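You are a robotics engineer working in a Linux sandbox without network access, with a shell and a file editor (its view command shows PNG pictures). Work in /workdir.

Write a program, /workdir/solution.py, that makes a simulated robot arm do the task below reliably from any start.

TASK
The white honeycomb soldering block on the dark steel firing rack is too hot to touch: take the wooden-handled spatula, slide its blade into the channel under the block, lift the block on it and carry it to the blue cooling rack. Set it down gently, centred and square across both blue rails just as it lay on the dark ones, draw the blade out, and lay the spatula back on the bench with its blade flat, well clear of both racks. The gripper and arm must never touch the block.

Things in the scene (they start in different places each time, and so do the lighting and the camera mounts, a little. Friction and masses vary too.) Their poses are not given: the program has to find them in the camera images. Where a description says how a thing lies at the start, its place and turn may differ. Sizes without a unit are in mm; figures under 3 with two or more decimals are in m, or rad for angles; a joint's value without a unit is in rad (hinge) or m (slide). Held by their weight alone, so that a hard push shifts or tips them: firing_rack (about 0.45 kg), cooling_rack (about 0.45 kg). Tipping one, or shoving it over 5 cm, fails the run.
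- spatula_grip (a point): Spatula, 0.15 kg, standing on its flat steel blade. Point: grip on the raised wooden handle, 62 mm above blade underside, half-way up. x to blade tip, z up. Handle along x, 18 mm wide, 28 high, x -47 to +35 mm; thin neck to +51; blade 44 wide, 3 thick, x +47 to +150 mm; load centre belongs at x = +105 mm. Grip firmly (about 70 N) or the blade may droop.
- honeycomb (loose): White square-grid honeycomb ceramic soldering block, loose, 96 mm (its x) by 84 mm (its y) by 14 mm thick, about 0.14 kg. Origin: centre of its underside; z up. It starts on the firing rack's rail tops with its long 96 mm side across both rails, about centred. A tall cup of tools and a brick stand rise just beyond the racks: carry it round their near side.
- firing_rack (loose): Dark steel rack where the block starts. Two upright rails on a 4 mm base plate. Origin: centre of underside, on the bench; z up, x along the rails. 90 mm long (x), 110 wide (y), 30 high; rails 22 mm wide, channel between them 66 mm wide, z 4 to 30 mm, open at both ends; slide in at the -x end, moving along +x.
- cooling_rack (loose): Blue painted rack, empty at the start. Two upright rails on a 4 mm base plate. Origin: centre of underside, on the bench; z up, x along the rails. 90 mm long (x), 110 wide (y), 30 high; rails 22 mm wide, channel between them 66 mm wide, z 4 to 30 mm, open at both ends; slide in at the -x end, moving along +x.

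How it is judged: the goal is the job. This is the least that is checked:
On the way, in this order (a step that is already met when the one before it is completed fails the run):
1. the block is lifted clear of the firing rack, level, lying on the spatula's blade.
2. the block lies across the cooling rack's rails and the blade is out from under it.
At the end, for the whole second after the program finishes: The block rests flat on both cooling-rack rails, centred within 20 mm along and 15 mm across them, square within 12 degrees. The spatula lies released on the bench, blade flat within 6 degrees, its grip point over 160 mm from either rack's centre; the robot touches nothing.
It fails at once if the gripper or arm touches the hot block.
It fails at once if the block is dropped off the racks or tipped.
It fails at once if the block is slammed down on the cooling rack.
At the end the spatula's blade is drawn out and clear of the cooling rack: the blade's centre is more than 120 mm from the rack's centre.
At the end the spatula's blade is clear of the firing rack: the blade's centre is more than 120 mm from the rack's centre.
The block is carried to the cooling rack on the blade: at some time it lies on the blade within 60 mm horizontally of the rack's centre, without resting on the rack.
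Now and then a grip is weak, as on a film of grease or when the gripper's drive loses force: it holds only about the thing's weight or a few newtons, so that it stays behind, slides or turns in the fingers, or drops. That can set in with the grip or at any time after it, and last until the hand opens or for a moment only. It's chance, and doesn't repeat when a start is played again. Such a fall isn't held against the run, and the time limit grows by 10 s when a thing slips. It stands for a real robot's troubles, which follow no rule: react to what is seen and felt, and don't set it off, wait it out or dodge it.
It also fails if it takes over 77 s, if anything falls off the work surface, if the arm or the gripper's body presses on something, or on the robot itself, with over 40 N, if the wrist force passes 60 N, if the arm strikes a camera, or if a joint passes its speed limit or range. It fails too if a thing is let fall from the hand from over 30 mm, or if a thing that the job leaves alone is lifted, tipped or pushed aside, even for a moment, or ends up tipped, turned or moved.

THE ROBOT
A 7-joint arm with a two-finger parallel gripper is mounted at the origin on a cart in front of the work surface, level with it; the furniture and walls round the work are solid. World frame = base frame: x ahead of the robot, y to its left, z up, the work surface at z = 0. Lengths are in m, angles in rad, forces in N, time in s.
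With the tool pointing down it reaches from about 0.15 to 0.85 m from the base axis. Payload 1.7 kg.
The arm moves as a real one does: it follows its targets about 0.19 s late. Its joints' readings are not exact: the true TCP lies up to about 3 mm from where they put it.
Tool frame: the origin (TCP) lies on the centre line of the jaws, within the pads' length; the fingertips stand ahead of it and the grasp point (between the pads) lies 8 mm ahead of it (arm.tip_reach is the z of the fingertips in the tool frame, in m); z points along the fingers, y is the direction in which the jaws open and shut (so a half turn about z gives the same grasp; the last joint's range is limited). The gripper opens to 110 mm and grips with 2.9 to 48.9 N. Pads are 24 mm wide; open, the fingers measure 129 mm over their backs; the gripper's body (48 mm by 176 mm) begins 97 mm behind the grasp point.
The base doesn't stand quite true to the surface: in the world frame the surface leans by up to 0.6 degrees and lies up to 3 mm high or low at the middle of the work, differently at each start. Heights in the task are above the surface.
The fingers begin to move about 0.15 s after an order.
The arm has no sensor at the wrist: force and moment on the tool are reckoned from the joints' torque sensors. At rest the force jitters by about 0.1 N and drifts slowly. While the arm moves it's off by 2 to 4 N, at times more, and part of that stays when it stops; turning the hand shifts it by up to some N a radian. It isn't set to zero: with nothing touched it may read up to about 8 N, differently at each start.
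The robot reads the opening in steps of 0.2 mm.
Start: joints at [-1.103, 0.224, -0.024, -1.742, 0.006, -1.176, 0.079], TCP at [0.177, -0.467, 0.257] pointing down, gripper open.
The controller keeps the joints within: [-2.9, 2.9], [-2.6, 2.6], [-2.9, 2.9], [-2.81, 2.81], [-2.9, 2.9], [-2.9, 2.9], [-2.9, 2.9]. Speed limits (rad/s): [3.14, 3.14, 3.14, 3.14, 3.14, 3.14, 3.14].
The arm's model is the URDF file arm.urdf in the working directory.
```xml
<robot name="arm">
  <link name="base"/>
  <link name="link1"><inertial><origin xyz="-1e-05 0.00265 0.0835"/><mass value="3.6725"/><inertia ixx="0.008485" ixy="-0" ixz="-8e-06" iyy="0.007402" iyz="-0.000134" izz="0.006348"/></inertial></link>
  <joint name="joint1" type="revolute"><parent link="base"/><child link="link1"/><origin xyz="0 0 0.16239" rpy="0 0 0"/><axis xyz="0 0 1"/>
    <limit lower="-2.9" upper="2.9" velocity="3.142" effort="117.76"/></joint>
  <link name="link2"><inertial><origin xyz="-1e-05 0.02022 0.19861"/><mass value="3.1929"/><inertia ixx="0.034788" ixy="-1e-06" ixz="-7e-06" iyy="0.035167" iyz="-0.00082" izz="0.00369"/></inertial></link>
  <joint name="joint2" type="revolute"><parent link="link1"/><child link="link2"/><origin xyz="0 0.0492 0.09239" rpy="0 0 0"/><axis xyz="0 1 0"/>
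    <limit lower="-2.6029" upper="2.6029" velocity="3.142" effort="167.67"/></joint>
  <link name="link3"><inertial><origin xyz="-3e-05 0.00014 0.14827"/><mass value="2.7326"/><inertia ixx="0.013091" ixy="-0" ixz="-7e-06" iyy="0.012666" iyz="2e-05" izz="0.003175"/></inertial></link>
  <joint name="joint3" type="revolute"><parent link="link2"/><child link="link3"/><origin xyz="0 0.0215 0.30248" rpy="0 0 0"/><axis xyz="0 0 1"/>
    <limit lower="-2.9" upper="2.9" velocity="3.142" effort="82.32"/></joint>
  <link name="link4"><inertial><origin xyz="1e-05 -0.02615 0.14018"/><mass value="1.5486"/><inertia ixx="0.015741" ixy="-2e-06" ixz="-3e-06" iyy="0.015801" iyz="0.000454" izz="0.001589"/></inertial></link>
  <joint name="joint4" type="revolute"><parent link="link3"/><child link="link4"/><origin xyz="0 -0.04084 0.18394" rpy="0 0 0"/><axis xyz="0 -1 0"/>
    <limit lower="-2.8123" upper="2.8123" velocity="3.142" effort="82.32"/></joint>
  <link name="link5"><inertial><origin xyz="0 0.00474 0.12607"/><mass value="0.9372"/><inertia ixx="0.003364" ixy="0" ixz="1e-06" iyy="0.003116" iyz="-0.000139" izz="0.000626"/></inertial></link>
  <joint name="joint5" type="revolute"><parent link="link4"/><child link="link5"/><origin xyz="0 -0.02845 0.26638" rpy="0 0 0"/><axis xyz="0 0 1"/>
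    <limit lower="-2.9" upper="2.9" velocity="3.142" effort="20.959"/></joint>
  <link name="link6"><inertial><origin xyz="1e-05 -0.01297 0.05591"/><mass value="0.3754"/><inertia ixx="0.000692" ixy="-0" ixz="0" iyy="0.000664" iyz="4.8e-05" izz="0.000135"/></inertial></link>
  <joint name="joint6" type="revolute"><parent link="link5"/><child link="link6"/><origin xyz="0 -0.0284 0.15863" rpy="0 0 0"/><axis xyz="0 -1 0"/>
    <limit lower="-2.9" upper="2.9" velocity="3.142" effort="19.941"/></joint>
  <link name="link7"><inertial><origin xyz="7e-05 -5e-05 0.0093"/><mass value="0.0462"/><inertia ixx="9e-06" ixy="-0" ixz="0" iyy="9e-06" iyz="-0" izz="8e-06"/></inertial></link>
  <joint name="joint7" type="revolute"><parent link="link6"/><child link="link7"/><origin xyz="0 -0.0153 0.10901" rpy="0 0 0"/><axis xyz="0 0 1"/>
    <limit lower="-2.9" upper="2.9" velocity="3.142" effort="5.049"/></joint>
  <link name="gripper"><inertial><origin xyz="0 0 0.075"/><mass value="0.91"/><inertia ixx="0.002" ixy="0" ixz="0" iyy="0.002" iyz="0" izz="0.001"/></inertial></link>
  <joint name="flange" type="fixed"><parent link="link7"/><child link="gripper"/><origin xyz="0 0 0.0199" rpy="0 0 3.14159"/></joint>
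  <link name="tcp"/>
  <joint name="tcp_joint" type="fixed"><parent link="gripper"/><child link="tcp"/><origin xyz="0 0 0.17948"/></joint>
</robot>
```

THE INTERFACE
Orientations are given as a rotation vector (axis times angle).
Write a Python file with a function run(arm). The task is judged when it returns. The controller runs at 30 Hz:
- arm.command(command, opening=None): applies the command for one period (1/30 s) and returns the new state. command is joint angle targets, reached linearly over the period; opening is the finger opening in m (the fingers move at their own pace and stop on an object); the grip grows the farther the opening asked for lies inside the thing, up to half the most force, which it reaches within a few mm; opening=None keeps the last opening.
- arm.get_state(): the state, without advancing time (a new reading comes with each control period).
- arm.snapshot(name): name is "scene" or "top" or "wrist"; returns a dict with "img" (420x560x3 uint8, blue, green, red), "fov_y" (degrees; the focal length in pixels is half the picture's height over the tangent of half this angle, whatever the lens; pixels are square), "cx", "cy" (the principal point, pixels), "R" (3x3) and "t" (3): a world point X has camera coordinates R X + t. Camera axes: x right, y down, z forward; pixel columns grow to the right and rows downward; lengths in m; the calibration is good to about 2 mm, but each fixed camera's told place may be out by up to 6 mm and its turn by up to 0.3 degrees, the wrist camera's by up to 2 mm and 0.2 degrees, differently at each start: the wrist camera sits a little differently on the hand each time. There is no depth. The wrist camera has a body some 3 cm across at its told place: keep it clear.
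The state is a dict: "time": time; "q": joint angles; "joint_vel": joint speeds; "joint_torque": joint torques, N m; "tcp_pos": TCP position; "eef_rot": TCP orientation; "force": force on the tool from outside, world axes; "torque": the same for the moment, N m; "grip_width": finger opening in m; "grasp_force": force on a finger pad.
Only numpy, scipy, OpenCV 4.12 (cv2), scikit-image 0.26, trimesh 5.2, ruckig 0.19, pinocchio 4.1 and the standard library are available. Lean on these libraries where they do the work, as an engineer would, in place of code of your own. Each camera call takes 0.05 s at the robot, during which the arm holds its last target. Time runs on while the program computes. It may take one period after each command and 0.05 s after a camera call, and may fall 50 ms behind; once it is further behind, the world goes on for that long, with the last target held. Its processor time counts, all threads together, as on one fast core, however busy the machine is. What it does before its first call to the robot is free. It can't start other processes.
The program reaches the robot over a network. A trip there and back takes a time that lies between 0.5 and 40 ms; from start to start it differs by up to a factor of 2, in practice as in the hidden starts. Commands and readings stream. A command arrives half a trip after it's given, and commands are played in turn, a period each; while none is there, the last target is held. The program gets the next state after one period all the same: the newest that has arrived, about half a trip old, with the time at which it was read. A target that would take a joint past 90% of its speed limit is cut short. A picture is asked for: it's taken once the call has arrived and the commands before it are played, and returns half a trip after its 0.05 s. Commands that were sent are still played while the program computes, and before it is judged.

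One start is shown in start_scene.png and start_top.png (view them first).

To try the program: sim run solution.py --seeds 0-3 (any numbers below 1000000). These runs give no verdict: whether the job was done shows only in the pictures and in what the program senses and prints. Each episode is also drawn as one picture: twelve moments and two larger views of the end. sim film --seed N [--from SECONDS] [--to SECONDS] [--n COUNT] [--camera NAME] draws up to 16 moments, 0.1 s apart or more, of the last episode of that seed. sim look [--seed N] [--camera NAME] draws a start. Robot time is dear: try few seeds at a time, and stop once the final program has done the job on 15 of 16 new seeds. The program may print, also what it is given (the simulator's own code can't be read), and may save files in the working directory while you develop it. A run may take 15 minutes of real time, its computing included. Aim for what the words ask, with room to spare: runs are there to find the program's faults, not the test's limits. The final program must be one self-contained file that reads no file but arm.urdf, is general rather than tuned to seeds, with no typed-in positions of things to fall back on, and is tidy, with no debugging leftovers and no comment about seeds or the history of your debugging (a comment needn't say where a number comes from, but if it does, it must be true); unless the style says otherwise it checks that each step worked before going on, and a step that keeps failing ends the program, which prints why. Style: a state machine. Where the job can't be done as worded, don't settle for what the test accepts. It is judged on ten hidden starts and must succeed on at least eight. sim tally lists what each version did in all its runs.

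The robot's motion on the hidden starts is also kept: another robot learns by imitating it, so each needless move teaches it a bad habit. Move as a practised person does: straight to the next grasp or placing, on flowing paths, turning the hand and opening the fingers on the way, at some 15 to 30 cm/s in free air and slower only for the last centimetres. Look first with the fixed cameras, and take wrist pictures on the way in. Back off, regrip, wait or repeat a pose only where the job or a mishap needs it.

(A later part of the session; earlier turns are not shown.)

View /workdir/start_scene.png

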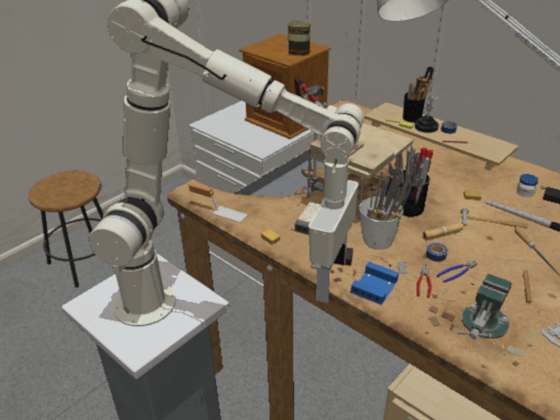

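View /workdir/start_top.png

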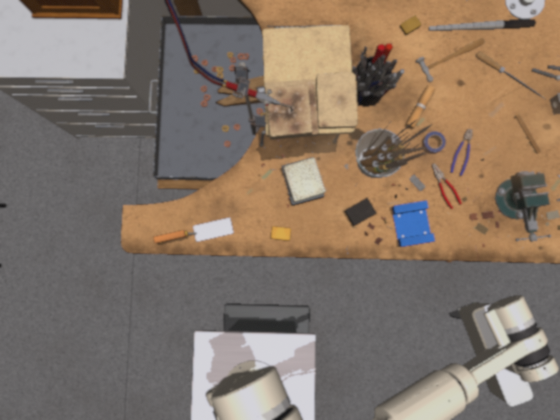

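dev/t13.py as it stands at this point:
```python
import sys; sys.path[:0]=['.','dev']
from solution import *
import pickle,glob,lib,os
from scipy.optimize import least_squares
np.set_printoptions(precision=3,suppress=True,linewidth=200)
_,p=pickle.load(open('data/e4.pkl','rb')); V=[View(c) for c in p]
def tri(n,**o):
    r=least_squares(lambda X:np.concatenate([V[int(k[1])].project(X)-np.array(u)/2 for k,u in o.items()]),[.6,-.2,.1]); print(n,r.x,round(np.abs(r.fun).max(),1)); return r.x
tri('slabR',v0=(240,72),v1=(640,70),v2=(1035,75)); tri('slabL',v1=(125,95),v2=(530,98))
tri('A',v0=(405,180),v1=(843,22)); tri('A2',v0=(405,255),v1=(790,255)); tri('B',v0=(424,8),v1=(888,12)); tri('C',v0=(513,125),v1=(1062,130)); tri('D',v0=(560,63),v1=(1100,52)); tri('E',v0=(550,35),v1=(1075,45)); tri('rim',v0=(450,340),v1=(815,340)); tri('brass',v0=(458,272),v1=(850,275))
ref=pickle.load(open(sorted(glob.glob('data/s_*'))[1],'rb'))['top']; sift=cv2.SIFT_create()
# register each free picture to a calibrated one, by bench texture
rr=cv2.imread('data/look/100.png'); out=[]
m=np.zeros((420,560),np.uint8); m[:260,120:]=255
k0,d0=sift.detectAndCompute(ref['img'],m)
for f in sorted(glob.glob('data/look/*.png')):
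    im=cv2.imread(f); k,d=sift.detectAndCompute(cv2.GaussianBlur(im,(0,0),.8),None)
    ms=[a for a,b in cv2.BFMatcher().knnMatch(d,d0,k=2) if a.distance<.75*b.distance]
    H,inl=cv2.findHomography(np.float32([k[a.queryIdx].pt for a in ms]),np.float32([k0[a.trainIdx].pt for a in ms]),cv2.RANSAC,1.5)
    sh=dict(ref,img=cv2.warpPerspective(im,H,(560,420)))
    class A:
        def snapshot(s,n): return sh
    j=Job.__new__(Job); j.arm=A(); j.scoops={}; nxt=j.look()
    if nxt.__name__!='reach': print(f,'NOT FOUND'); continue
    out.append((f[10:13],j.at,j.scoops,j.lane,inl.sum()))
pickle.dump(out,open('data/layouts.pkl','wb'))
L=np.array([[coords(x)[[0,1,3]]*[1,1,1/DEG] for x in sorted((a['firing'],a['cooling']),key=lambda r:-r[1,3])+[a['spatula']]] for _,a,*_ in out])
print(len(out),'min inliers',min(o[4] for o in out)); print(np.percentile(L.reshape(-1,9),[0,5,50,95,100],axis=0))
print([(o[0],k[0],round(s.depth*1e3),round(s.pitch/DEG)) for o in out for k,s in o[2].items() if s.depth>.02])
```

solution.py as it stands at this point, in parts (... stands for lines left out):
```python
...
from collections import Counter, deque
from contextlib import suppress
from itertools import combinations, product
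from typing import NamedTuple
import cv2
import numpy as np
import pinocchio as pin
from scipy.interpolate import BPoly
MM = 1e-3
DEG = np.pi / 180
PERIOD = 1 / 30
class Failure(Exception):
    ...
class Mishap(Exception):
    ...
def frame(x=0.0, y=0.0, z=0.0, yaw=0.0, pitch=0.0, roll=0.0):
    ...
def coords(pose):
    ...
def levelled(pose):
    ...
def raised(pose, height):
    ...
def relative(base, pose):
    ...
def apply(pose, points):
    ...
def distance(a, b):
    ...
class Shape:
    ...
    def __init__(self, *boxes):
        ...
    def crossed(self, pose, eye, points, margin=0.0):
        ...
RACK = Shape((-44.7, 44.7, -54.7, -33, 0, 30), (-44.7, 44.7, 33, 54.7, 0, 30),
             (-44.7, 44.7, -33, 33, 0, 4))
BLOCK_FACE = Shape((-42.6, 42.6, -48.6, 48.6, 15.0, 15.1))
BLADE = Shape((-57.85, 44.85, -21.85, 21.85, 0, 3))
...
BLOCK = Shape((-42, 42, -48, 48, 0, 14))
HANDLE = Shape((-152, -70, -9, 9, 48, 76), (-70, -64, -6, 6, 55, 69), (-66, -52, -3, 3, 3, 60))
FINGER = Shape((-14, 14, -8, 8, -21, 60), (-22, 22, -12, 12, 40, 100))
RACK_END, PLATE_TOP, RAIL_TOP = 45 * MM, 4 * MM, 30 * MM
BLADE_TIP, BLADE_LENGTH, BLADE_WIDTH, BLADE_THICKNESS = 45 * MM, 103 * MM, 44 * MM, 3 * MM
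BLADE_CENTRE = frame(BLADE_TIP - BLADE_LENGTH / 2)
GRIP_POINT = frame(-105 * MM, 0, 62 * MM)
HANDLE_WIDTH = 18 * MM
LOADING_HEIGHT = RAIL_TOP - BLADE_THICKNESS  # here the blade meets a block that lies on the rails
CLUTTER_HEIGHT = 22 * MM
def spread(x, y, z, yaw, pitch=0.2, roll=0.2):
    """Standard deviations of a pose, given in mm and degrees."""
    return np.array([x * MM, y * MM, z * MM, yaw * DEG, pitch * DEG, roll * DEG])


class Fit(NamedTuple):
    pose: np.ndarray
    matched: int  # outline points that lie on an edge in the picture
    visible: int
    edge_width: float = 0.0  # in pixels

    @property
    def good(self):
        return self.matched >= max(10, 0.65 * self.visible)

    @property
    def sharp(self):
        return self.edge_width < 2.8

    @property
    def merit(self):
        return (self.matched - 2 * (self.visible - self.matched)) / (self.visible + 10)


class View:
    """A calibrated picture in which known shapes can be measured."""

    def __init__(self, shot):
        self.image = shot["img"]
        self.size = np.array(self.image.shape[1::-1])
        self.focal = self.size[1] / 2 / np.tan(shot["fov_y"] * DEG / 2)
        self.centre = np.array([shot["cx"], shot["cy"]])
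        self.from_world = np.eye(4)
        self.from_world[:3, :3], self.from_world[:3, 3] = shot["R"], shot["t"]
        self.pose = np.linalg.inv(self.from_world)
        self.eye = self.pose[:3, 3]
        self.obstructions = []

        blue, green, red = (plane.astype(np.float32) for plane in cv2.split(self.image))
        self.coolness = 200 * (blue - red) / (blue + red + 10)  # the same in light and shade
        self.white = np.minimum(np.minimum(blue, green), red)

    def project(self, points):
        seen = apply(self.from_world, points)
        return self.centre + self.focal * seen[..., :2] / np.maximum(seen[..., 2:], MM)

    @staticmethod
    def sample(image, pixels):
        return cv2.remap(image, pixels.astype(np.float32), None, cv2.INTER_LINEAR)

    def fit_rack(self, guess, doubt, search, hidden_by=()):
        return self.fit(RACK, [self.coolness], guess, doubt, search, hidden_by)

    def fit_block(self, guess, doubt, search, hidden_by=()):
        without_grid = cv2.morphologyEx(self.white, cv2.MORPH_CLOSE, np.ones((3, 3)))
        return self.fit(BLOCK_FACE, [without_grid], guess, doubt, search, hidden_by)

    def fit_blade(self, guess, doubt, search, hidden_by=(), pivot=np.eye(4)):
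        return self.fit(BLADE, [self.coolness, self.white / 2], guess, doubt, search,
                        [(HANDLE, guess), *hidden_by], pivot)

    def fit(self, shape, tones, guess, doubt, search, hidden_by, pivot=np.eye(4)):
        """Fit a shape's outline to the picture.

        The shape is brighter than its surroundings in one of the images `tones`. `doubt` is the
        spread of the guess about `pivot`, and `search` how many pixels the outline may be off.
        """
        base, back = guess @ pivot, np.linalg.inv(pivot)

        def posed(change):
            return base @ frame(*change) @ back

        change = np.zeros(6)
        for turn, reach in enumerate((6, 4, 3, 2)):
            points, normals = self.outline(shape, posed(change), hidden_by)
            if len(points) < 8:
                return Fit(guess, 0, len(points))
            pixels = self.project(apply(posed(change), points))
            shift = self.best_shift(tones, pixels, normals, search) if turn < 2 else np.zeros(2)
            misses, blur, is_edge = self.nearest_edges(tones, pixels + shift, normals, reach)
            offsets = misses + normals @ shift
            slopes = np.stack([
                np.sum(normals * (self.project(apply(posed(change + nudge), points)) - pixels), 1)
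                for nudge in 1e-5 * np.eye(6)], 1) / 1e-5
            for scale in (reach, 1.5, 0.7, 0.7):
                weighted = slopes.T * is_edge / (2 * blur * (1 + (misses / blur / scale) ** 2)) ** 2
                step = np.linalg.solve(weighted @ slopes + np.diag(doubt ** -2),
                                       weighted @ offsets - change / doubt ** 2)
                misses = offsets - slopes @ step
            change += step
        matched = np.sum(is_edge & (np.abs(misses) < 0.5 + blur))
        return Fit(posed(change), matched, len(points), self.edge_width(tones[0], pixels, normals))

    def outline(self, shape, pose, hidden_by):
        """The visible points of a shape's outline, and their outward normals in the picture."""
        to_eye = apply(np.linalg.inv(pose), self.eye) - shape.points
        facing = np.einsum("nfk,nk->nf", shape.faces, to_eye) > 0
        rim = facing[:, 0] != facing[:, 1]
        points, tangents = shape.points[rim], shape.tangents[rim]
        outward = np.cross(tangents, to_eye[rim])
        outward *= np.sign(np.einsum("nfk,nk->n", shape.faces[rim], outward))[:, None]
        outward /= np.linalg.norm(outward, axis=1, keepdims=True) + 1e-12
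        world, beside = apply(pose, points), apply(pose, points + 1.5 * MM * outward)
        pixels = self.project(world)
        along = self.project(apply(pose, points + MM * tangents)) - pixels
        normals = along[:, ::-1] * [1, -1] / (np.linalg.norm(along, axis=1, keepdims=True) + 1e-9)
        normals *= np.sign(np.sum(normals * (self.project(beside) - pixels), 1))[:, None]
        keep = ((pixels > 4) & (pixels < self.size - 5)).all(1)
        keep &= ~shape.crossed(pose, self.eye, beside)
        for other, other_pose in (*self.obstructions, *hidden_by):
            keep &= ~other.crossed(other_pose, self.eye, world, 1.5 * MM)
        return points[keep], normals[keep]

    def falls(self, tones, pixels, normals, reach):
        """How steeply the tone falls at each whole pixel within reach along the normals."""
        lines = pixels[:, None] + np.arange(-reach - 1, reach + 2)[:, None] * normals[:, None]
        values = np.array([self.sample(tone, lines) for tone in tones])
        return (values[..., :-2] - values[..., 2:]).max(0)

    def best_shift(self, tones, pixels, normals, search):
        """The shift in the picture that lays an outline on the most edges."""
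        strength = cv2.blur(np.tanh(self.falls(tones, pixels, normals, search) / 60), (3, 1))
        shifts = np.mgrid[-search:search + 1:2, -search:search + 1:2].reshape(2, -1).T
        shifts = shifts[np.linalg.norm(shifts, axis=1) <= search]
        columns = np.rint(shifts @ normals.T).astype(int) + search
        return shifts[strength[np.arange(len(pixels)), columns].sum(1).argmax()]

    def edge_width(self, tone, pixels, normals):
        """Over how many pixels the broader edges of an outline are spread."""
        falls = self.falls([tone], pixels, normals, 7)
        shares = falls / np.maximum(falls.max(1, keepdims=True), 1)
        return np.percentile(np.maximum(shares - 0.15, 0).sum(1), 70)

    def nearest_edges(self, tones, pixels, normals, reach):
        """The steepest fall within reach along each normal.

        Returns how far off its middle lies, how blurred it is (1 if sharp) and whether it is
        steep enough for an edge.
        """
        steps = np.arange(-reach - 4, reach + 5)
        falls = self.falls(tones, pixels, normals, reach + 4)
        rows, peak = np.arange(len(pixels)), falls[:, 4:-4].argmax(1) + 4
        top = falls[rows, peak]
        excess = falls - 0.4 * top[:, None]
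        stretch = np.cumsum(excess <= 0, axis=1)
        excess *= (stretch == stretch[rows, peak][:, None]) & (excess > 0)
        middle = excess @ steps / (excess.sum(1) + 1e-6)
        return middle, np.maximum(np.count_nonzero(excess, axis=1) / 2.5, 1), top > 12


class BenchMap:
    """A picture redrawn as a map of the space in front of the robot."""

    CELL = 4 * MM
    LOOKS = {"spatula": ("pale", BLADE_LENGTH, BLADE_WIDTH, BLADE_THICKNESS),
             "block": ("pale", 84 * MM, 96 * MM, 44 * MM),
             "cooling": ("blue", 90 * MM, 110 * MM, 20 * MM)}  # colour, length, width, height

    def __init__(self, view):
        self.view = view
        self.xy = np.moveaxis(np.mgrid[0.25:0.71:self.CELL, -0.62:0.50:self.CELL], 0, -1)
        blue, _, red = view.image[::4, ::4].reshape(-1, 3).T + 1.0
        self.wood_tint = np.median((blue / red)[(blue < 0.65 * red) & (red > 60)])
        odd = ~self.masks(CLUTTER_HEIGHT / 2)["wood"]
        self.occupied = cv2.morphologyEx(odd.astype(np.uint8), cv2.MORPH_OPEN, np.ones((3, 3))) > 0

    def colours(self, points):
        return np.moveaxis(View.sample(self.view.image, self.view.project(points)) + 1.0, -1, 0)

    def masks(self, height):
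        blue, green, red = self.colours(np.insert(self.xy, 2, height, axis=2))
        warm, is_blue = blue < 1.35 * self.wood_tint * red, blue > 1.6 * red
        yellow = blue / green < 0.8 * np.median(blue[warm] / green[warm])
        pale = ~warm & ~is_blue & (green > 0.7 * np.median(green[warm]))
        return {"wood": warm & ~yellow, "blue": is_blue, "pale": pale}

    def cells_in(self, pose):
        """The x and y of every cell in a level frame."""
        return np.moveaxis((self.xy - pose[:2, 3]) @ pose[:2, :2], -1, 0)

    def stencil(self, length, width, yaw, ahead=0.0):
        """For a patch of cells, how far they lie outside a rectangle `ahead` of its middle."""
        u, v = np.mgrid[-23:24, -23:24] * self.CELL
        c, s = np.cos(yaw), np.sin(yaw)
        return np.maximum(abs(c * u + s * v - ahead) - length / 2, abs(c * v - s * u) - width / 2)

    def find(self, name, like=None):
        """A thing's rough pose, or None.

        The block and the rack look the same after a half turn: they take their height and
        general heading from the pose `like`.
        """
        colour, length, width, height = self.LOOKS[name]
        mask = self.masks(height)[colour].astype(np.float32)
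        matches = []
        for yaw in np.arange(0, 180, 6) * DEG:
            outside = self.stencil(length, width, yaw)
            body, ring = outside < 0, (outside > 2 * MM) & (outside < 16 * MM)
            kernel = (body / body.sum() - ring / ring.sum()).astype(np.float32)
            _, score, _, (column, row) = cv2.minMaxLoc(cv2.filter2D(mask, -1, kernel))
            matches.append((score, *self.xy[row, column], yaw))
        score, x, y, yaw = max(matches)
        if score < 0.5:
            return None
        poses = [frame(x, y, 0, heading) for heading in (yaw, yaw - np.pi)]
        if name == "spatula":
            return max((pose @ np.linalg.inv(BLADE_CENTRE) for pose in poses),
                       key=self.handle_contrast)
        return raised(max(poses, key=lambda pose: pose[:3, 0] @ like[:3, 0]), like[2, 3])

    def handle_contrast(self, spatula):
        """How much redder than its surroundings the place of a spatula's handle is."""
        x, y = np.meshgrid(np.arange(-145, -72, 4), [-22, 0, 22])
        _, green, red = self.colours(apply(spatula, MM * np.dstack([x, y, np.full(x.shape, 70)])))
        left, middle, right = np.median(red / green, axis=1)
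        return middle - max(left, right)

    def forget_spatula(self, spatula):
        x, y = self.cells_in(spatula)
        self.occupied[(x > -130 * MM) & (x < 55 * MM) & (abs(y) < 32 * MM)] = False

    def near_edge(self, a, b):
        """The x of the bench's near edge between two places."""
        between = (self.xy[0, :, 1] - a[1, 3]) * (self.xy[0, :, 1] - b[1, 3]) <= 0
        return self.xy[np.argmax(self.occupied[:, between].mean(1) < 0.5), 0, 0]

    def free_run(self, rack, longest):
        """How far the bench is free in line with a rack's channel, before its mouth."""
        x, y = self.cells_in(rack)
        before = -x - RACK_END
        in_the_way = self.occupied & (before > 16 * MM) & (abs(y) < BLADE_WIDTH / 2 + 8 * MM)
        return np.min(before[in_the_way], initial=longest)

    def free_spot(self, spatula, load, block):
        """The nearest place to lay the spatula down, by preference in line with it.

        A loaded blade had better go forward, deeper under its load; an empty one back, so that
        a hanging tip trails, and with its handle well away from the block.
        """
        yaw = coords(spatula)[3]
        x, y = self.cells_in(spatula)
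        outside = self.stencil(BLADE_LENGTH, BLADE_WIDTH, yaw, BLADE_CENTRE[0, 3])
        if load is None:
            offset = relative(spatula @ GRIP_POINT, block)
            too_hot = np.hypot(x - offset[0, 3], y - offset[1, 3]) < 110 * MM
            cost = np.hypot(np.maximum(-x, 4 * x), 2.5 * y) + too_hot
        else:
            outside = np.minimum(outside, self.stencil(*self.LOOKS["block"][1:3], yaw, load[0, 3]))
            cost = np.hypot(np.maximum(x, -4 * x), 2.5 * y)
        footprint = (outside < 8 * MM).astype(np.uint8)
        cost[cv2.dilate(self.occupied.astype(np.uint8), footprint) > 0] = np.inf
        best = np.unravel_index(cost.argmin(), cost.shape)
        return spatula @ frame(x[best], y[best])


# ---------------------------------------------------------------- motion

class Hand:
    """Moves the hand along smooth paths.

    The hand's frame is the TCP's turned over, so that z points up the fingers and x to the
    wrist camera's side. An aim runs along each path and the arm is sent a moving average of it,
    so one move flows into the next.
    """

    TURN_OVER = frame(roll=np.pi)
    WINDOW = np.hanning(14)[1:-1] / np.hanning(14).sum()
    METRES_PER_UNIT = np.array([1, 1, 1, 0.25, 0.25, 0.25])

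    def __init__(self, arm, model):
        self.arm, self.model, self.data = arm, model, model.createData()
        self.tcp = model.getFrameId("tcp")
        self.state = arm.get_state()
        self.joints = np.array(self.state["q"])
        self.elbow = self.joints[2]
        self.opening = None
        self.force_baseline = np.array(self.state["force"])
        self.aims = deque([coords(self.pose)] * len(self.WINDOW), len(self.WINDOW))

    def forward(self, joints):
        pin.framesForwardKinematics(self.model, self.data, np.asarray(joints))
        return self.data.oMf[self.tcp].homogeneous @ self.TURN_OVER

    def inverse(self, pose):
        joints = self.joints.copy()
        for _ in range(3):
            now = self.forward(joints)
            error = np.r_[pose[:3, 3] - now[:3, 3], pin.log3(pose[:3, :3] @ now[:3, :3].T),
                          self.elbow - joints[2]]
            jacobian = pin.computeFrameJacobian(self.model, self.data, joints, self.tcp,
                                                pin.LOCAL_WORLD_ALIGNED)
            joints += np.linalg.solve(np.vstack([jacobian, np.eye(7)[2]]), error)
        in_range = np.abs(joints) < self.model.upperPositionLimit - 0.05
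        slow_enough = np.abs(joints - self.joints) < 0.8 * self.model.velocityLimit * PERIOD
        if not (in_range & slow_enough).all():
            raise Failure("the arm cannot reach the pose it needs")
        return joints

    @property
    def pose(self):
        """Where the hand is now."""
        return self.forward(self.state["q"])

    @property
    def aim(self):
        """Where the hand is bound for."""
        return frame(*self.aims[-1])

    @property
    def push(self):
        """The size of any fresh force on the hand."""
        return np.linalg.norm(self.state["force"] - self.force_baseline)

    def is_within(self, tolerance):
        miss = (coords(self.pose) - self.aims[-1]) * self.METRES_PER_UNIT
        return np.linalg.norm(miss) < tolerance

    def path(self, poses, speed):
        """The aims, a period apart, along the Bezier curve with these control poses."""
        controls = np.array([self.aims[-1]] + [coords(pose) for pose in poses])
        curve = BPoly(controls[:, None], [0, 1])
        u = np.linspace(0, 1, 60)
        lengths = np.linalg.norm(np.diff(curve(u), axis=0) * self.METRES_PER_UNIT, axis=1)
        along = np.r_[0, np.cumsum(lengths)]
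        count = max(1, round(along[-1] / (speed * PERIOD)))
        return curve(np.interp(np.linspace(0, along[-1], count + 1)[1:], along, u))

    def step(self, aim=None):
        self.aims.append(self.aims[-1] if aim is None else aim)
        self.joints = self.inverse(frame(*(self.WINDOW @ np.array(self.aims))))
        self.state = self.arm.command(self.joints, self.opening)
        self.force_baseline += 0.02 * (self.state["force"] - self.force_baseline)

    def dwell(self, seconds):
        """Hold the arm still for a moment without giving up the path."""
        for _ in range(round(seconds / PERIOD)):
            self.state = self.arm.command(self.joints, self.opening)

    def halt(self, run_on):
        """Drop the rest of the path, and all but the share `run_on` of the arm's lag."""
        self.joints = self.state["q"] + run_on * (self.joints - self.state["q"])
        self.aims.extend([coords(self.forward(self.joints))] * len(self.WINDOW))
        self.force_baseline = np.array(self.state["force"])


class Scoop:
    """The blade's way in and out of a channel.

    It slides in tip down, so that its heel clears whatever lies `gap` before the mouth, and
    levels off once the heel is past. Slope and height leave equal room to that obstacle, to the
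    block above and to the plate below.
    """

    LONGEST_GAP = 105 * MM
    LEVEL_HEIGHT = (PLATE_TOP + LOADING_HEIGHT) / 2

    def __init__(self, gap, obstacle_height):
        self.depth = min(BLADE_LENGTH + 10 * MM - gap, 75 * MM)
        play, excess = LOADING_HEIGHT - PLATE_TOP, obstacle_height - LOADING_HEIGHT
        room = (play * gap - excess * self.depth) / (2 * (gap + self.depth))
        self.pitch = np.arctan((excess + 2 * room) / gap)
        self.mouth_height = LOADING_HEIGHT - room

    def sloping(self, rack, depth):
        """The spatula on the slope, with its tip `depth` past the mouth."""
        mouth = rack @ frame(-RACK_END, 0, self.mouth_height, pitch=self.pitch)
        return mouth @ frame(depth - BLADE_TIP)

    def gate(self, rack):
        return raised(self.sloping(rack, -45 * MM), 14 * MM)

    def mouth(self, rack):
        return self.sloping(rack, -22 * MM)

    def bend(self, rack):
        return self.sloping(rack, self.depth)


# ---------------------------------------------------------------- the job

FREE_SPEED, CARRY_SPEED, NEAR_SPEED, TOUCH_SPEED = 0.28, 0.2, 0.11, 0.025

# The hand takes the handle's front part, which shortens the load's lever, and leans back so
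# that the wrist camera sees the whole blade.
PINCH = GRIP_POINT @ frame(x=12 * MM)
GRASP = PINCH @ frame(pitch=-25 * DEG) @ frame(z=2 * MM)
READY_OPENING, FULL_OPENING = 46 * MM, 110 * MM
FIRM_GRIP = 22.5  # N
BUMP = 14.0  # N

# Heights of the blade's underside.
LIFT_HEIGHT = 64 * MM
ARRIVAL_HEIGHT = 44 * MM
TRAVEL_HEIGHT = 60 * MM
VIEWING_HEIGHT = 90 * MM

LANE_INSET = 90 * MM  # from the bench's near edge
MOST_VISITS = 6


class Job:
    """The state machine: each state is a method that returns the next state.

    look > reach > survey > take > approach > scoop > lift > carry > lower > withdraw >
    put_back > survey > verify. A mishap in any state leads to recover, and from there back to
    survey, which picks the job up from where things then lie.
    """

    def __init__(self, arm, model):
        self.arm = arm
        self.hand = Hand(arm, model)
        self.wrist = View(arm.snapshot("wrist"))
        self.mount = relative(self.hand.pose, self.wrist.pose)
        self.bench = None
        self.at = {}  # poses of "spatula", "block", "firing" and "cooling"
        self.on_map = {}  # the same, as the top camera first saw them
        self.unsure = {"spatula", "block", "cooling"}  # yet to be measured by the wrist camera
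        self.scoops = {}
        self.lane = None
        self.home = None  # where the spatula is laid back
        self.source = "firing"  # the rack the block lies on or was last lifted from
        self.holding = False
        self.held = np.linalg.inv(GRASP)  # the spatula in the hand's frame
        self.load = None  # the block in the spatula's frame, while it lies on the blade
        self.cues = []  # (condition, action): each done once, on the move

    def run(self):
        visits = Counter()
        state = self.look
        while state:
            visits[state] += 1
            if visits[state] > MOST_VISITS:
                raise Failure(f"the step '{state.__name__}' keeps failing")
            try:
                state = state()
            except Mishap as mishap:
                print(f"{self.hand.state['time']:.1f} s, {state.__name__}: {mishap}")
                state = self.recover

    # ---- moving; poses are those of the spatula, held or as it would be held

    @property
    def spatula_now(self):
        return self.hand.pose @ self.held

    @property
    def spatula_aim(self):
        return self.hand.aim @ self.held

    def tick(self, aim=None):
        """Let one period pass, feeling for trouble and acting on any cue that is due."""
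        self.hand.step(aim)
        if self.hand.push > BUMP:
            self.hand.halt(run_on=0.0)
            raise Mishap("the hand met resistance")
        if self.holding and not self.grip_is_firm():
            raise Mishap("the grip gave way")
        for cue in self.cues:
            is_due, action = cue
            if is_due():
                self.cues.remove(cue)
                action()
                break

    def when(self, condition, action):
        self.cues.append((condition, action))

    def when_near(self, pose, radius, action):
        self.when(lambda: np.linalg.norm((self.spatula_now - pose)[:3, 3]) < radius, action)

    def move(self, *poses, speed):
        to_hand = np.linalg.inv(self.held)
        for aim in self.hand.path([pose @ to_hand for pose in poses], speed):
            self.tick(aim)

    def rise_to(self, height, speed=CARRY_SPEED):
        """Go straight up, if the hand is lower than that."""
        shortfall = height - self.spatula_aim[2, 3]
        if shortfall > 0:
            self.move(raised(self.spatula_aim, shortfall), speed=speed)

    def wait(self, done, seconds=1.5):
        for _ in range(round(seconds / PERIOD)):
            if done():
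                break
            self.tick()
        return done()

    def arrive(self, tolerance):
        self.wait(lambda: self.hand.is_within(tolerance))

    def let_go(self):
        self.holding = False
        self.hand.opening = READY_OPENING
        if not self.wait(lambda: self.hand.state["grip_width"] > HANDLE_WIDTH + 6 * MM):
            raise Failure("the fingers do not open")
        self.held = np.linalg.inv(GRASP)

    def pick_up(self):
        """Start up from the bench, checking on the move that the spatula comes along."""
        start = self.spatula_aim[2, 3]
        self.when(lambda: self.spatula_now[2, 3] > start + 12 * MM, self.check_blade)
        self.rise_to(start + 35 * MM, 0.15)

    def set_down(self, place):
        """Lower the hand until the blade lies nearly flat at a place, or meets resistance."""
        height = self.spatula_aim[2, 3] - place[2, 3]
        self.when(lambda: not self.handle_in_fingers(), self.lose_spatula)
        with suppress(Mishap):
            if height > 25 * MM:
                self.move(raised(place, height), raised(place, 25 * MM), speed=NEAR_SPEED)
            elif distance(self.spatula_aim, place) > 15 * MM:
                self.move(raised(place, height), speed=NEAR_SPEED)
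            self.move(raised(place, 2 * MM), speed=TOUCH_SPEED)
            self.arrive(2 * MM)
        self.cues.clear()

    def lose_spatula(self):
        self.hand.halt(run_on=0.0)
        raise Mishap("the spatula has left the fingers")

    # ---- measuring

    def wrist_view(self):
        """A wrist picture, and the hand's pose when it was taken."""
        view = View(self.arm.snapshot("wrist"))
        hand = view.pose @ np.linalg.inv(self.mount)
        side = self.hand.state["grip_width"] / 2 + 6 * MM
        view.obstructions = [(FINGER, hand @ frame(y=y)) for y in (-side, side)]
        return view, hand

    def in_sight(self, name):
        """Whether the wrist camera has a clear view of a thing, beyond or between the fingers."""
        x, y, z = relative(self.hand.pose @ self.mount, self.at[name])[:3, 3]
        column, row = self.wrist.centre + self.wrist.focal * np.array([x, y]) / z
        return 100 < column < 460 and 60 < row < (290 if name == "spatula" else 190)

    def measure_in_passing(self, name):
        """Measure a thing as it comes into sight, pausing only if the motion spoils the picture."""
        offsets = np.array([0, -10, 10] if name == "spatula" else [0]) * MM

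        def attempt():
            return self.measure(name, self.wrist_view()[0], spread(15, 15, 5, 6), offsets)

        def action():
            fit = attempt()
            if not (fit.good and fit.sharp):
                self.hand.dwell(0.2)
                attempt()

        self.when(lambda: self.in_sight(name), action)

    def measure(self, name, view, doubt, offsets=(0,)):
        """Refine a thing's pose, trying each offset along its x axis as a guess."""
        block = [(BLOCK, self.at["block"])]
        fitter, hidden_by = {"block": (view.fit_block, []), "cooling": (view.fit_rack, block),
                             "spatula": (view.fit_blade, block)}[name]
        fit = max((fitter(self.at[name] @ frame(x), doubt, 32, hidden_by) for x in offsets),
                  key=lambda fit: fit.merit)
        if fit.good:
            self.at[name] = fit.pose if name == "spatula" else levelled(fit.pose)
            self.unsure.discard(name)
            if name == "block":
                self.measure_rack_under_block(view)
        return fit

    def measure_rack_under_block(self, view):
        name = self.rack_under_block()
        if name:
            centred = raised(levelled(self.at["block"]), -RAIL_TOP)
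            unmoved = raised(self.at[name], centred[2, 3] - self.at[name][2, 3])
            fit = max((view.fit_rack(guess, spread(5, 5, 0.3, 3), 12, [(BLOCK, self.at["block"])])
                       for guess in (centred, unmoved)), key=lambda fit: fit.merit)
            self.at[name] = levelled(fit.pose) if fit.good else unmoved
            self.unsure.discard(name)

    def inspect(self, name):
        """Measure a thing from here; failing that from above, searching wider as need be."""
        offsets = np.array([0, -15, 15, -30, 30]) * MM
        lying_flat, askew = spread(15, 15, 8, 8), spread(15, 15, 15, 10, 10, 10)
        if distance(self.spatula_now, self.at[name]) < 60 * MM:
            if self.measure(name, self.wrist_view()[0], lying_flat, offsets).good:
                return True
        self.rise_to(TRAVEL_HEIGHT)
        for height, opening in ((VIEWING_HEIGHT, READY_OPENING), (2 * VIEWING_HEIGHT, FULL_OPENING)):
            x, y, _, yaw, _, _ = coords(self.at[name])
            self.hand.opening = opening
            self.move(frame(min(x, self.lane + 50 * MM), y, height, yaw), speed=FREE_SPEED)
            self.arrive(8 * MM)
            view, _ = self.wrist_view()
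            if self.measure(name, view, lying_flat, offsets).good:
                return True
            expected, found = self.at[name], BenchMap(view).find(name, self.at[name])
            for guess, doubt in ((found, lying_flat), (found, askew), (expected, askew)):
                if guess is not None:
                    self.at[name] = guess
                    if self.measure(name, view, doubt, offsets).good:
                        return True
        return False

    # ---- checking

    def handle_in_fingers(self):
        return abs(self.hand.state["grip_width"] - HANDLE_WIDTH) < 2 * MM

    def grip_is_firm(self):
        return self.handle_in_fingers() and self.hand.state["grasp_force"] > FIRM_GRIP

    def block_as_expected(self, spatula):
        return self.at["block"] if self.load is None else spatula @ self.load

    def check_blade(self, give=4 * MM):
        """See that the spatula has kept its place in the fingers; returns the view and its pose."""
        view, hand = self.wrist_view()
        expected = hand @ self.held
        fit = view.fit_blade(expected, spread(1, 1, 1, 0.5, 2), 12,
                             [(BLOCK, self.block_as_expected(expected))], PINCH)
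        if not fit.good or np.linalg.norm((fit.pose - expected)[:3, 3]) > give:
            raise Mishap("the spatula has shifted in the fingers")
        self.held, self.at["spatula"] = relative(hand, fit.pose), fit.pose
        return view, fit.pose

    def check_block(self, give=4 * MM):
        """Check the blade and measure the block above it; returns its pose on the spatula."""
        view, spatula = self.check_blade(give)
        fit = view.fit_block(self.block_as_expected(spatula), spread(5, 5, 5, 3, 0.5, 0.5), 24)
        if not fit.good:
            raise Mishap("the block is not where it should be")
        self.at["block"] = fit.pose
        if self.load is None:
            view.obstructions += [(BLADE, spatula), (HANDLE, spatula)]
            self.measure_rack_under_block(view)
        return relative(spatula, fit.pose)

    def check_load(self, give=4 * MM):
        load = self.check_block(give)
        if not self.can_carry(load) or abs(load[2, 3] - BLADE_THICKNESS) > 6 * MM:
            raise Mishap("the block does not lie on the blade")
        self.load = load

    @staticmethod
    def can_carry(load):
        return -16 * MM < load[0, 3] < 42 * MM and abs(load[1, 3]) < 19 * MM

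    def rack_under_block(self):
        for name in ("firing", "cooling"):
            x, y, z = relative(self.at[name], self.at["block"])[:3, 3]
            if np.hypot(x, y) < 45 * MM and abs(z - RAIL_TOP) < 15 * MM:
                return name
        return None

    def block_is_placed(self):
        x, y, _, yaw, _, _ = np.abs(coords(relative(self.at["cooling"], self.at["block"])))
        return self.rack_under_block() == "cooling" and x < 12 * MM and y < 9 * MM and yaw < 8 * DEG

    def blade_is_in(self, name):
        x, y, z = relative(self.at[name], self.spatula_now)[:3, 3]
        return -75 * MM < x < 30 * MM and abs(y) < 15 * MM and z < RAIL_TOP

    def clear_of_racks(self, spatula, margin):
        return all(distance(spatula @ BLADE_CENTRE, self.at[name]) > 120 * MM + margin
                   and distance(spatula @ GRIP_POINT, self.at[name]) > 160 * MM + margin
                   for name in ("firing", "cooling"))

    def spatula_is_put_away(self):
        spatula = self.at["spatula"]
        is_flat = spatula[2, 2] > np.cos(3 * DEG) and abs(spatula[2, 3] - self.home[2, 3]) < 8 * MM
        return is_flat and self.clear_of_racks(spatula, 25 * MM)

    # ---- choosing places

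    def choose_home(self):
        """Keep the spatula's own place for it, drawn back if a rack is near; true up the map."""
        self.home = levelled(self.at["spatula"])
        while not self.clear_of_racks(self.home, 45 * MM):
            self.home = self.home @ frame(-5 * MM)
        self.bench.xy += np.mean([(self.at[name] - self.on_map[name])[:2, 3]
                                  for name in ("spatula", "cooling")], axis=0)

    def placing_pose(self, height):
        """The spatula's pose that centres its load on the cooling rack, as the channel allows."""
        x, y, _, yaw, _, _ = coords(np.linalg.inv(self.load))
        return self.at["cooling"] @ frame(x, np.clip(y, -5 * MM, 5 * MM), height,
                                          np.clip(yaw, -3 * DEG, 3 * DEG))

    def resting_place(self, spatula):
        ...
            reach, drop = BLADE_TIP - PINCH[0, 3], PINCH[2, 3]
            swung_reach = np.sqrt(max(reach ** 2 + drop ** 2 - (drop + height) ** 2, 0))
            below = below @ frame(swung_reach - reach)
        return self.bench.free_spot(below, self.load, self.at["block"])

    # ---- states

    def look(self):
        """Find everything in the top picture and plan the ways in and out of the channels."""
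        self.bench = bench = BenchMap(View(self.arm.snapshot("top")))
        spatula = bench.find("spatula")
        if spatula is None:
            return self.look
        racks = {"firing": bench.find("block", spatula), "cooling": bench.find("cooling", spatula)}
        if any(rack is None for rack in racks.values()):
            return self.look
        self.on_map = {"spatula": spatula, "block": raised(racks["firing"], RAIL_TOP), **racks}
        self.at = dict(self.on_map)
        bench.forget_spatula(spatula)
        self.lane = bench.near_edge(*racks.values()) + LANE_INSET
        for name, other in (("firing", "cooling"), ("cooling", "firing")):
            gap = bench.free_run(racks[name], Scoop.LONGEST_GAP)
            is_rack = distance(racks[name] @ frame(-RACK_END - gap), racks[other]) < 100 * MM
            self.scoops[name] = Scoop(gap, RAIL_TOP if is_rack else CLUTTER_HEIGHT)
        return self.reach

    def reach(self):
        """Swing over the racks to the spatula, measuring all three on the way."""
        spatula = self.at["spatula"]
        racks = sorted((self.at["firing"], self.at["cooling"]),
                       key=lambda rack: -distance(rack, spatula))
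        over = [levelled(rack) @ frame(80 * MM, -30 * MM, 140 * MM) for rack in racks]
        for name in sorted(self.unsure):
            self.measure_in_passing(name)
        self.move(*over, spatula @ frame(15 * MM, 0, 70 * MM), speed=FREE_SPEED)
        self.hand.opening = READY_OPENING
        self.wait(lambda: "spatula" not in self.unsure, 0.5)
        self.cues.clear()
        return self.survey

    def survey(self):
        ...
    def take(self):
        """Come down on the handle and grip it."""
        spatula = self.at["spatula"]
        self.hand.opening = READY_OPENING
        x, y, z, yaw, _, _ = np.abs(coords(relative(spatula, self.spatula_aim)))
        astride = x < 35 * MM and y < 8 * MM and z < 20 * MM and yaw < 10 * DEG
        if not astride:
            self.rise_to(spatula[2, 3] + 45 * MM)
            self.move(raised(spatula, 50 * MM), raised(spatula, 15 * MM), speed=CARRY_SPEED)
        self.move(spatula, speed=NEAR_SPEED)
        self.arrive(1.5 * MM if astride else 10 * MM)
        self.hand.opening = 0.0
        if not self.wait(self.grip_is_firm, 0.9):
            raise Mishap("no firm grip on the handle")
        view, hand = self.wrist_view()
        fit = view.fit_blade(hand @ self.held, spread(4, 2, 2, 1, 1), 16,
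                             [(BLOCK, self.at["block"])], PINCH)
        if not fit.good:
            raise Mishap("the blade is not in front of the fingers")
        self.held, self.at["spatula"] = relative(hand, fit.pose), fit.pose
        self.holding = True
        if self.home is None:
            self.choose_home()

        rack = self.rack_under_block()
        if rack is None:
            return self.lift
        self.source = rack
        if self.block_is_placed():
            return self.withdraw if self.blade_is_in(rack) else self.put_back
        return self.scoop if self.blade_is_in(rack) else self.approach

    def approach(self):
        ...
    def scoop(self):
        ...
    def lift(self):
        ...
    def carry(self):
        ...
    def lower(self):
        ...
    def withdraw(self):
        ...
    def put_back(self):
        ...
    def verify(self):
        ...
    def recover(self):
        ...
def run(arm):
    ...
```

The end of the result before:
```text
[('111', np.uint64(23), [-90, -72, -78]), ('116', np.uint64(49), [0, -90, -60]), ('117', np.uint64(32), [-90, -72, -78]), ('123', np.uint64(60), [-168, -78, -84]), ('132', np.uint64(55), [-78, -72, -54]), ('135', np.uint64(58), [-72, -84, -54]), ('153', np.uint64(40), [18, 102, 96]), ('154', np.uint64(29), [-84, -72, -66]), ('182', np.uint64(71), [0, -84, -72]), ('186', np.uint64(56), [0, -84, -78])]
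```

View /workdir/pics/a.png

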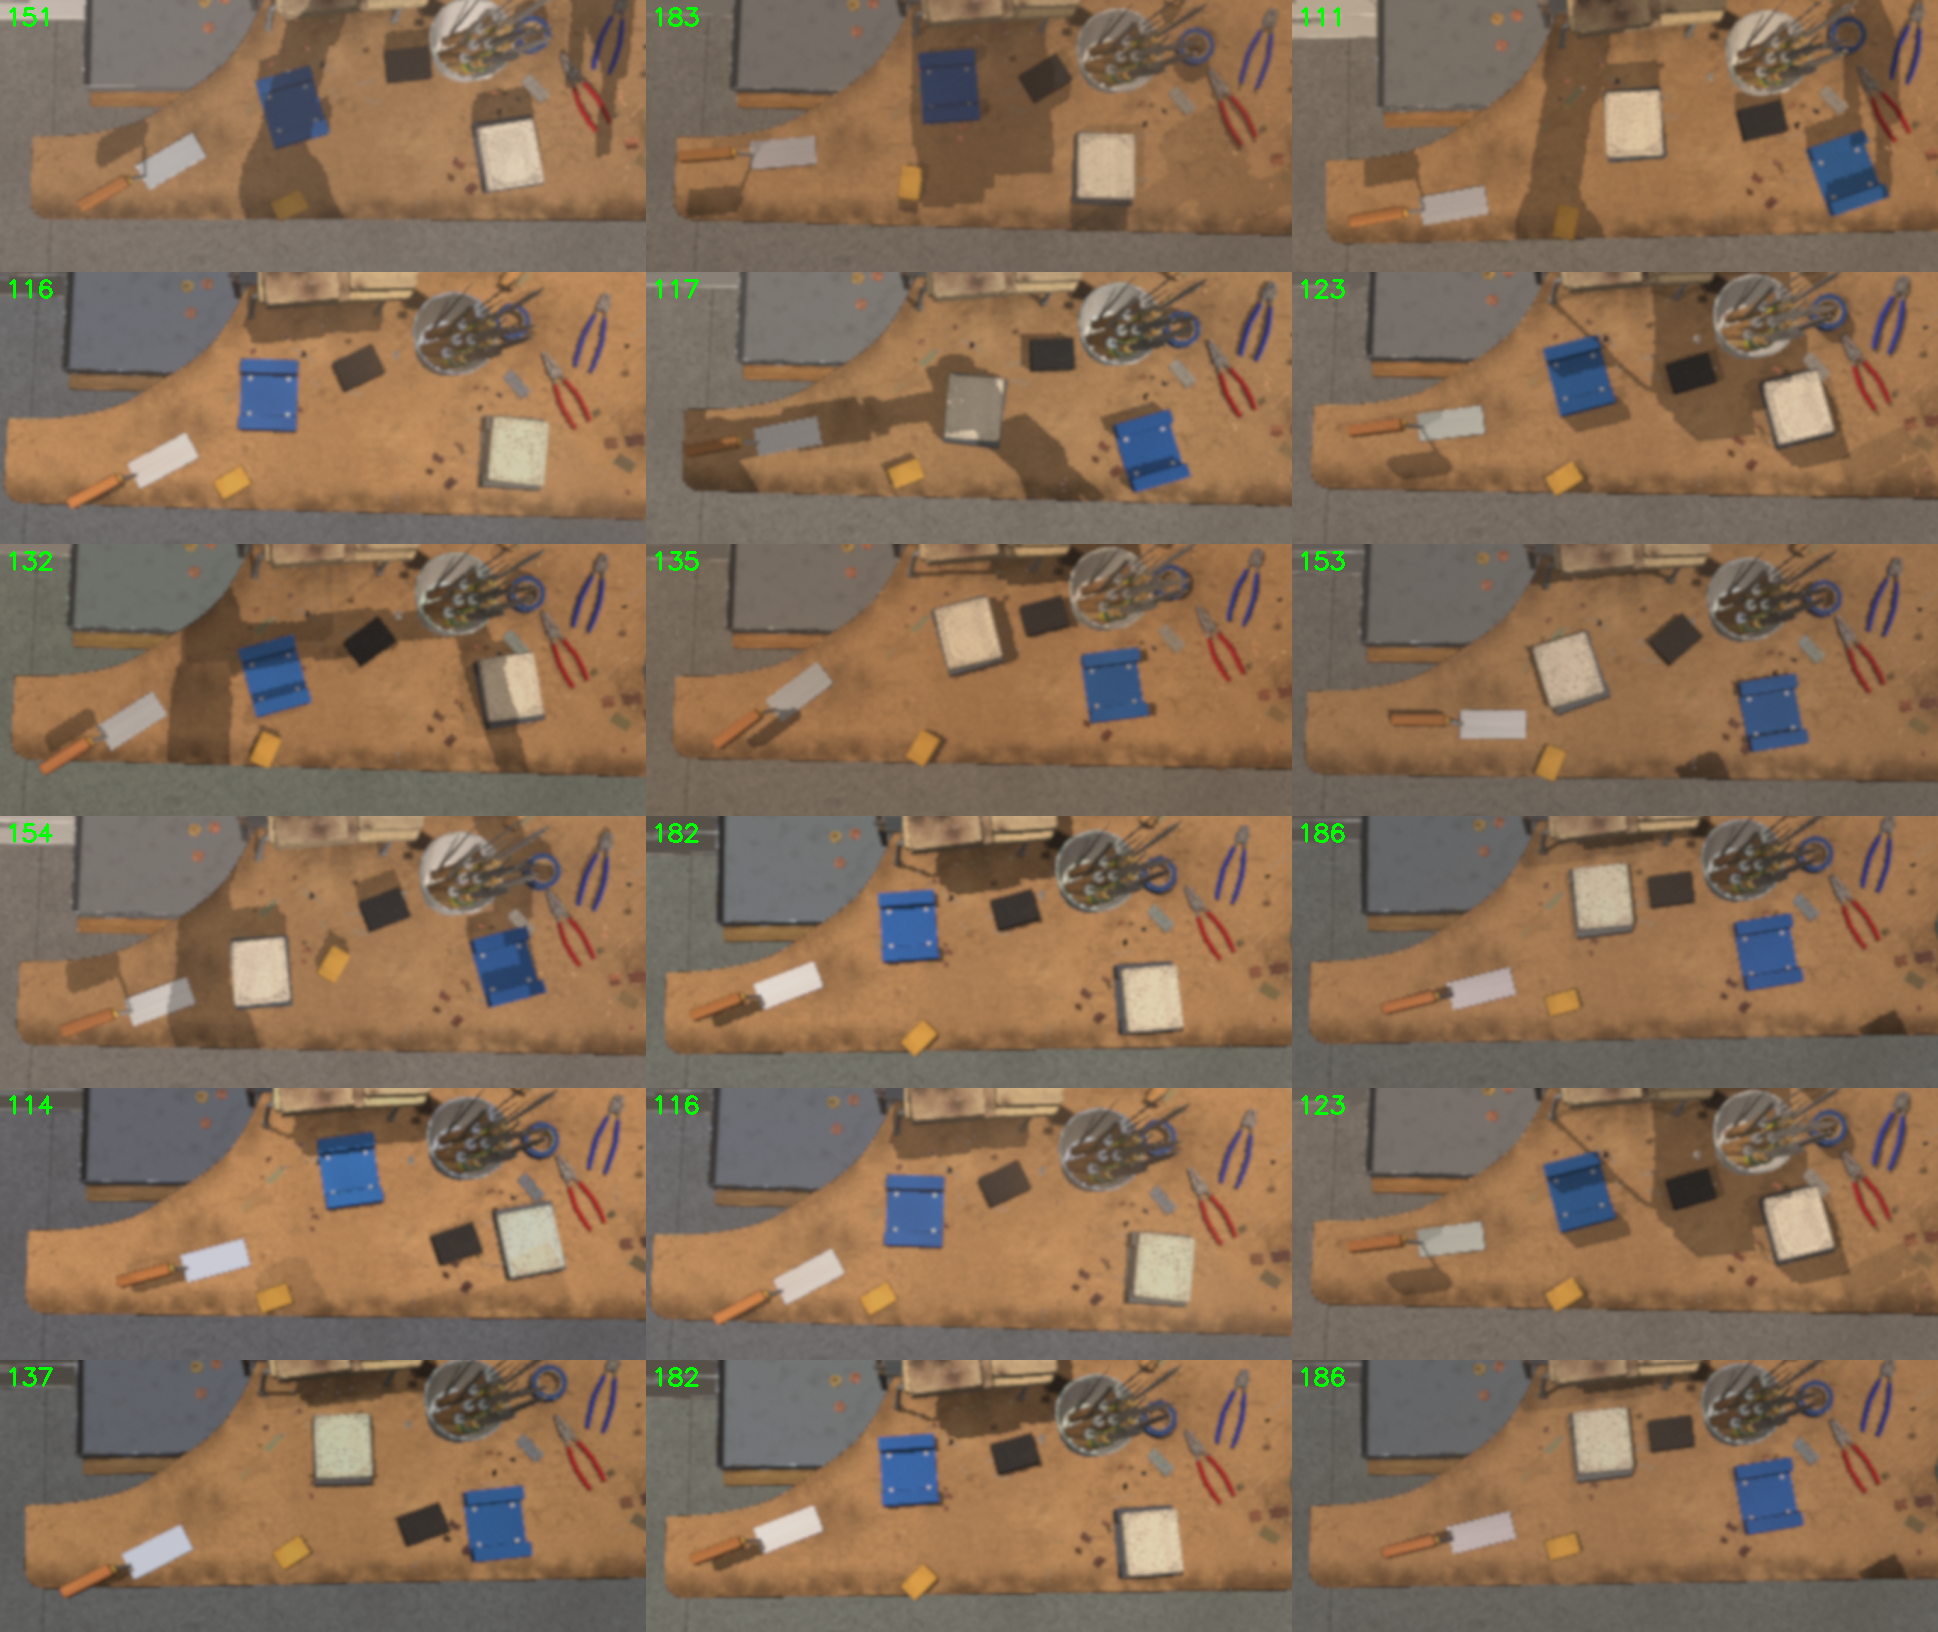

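```bash
cd /workdir; python3 - <<'E'
s=open('solution.py').read()
def rep(a,b,n=1):
    global s
    assert s.count(a)==n,(s.count(a),a)
    s=s.replace(a,b)
def between(a,b,new):
    global s
    i=s.index(a); j=s.index(b,i); s=s[:i]+new+s[j:]
rep('''    edge_width: float = 0.0  # in pixels
''','''    scatter: float = np.inf  # how far the edges lie from the outline, in pixels
    edge_width: float = 0.0  # in pixels
''')
rep('''        return Fit(posed(change), matched, len(points), self.edge_width(tones[0], pixels, normals))
''','''        scatter = np.mean(np.where(is_edge, np.minimum(np.abs(misses), 3), 3))
        return Fit(posed(change), matched, len(points), scatter,
                   self.edge_width(tones[0], pixels, normals))
''')
rep("blue > 1.6 * red","blue > np.maximum(1.25 * red, 1.12 * green)")
rep('''        warm, is_blue = blue < 1.35 * self.wood_tint * red, blue > np.maximum(1.25 * red, 1.12 * green)
''','''        warm = blue < 1.35 * self.wood_tint * red
        is_blue = (blue > 1.25 * red) & (blue > 1.15 * green)
''')
between('''        poses = [frame(x, y, 0, heading) for heading in (yaw, yaw - np.pi)]''',"    def handle_contrast",'''        doubt = spread(8, 8, 0.5, 6)
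        if name == "spatula":
            guesses = [frame(x, y, 0, heading) @ np.linalg.inv(BLADE_CENTRE)
                       for heading in (yaw, yaw + np.pi)]
            return max((levelled(self.view.fit_blade(guess, doubt, 4).pose) for guess in guesses),
                       key=self.handle_contrast)
        # Both are nearly square, so their outlines decide which side is the longer.
        guesses = sorted((frame(x, y, like[2, 3], yaw + k * np.pi / 2) for k in range(4)),
                         key=lambda pose: pose[:3, 0] @ like[:3, 0])[2:]
        fitter = self.view.fit_block if name == "block" else self.view.fit_rack
        return levelled(min((fitter(guess, doubt, 4) for guess in guesses),
                            key=lambda fit: fit.scatter).pose)

''')
between('''    def look(self):''',"    def reach(self",'''    def look(self):
        """Find everything in the top picture."""
        self.bench = BenchMap(View(self.arm.snapshot("top")))
        spatula = self.bench.find("spatula")
        if spatula is None:
            return self.look
        block = self.bench.find("block", like=raised(spatula, RAIL_TOP))
        cooling = self.bench.find("cooling", like=spatula)
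        if block is None or cooling is None:
            return self.look
        self.on_map = {"spatula": spatula, "block": block, "firing": raised(block, -RAIL_TOP),
                       "cooling": cooling}
        self.at = dict(self.on_map)
        self.bench.forget_spatula(spatula)
        self.lane = self.bench.near_edge(block, cooling) + LANE_INSET
        return self.reach

''')
between("    def choose_home(self):","    def placing_pose",'''    def plan(self):
        """With all things measured, choose the ways into the channels and the spatula's home."""
        self.bench.xy += np.mean([(self.at[name] - self.on_map[name])[:2, 3]
                                  for name in ("spatula", "block", "cooling")], axis=0)
        for name, other in (("firing", "cooling"), ("cooling", "firing")):
            gap = self.bench.free_run(self.at[name], Scoop.LONGEST_GAP)
            is_rack = distance(self.at[name] @ frame(-RACK_END - gap), self.at[other]) < 100 * MM
            self.scoops[name] = Scoop(gap, RAIL_TOP if is_rack else CLUTTER_HEIGHT)
        self.home = levelled(self.at["spatula"])
        while not self.clear_of_racks(self.home, 45 * MM):
            self.home = self.home @ frame(-5 * MM)

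''')
rep("self.choose_home()","self.plan()")
rep("# ---- choosing places","# ---- planning")
open('solution.py','w').write(s)
t=open('dev/t13.py').read()
t=t.replace("    out.append(","    j.plan(); out.append(").replace("tri('slabR'","if 0: tri('slabR'").replace("tri('A',","if 0: tri('A',").replace("glob.glob('data/look/*.png')","glob.glob('data/look/*.png')")
t=t.replace("j=Job.__new__(Job)","sc.clear(); j=Job.__new__(Job)").replace("ref=pickle","sc=[]; _f=View.fit\ndef f2(s,*a,**k):\n    r=_f(s,*a,**k); sc.append(r.scatter); return r\nView.fit=f2\nref=pickle",1)
t=t.replace("j.lane,inl.sum()))","j.lane,inl.sum(),list(sc),[j.bench.handle_contrast(j.at['spatula']),j.bench.handle_contrast(j.at['spatula']@frame(-.013,yaw=np.pi))]))")
t+='''
S=np.array([o[5] for o in out]); H=np.array([o[6] for o in out])
for n,c in(('block',S[:,2:4]),('cooling',S[:,4:6])): c=np.sort(c,1); i=np.argsort(c[:,1]-c[:,0])[:3]; print(n,'best/other median',np.median(c,0),'closest',[(out[k][0],c[k]) for k in i])
i=np.argsort(H[:,0]-H[:,1])[:3]; print('handle',[(out[k][0],H[k]) for k in i]); print('lane',np.percentile([o[3] for o in out],[0,50,100]))
'''
open('dev/t13.py','w').write(t)
E
for s in $(seq 200 299); do f=$(sim look --seed $s --camera top | sed 's/picture: //'); mv $f data/look/$s.png; done; python3 dev/t13.py
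```

```text
200 min inliers 16
[[   0.448   -0.141  -98.195    0.413   -0.441 -101.15     0.39     0.048  -98.249]
 [   0.476   -0.129  -92.412    0.424   -0.419  -91.938    0.402    0.068  -91.243]
 [   0.521   -0.071  -82.64     0.452   -0.369  -83.067    0.435    0.136  -76.2  ]
 [   0.566   -0.005  -71.784    0.485   -0.308  -71.885    0.472    0.19   -60.131]
 [   0.582    0.013  -64.374    0.493   -0.285  -64.896    0.483    0.219  -52.465]]
[('106', 'c', 22, 9), ('114', 'f', 75, 10), ('119', 'f', 36, 9), ('125', 'f', 22, 9), ('131', 'f', 26, 9), ('137', 'c', 75, 9), ('141', 'c', 48, 9), ('173', 'c', 61, 9), ('182', 'c', 40, 9), ('195', 'c', 61, 9), ('205', 'f', 33, 9), ('212', 'f', 38, 9), ('213', 'c', 53, 9), ('219', 'c', 31, 9), ('221', 'c', 69, 9), ('222', 'c', 75, 9), ('249', 'c', 64, 9), ('293', 'f', 28, 9), ('298', 'f', 62, 9)]
block best/other median [0.175 1.641] closest [('234', array([0.479, 1.29 ])), ('291', array([0.581, 1.593])), ('178', array([0.562, 1.62 ]))]
cooling best/other median [0.389 1.747] closest [('178', array([1.019, 1.768])), ('289', array([0.877, 1.715])), ('117', array([0.831, 1.671]))]
handle [('153', array([ 0.115, -0.003])), ('143', array([0.147, 0.   ])), ('183', array([ 0.157, -0.002]))]
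lane [0.436 0.444 0.456]
```

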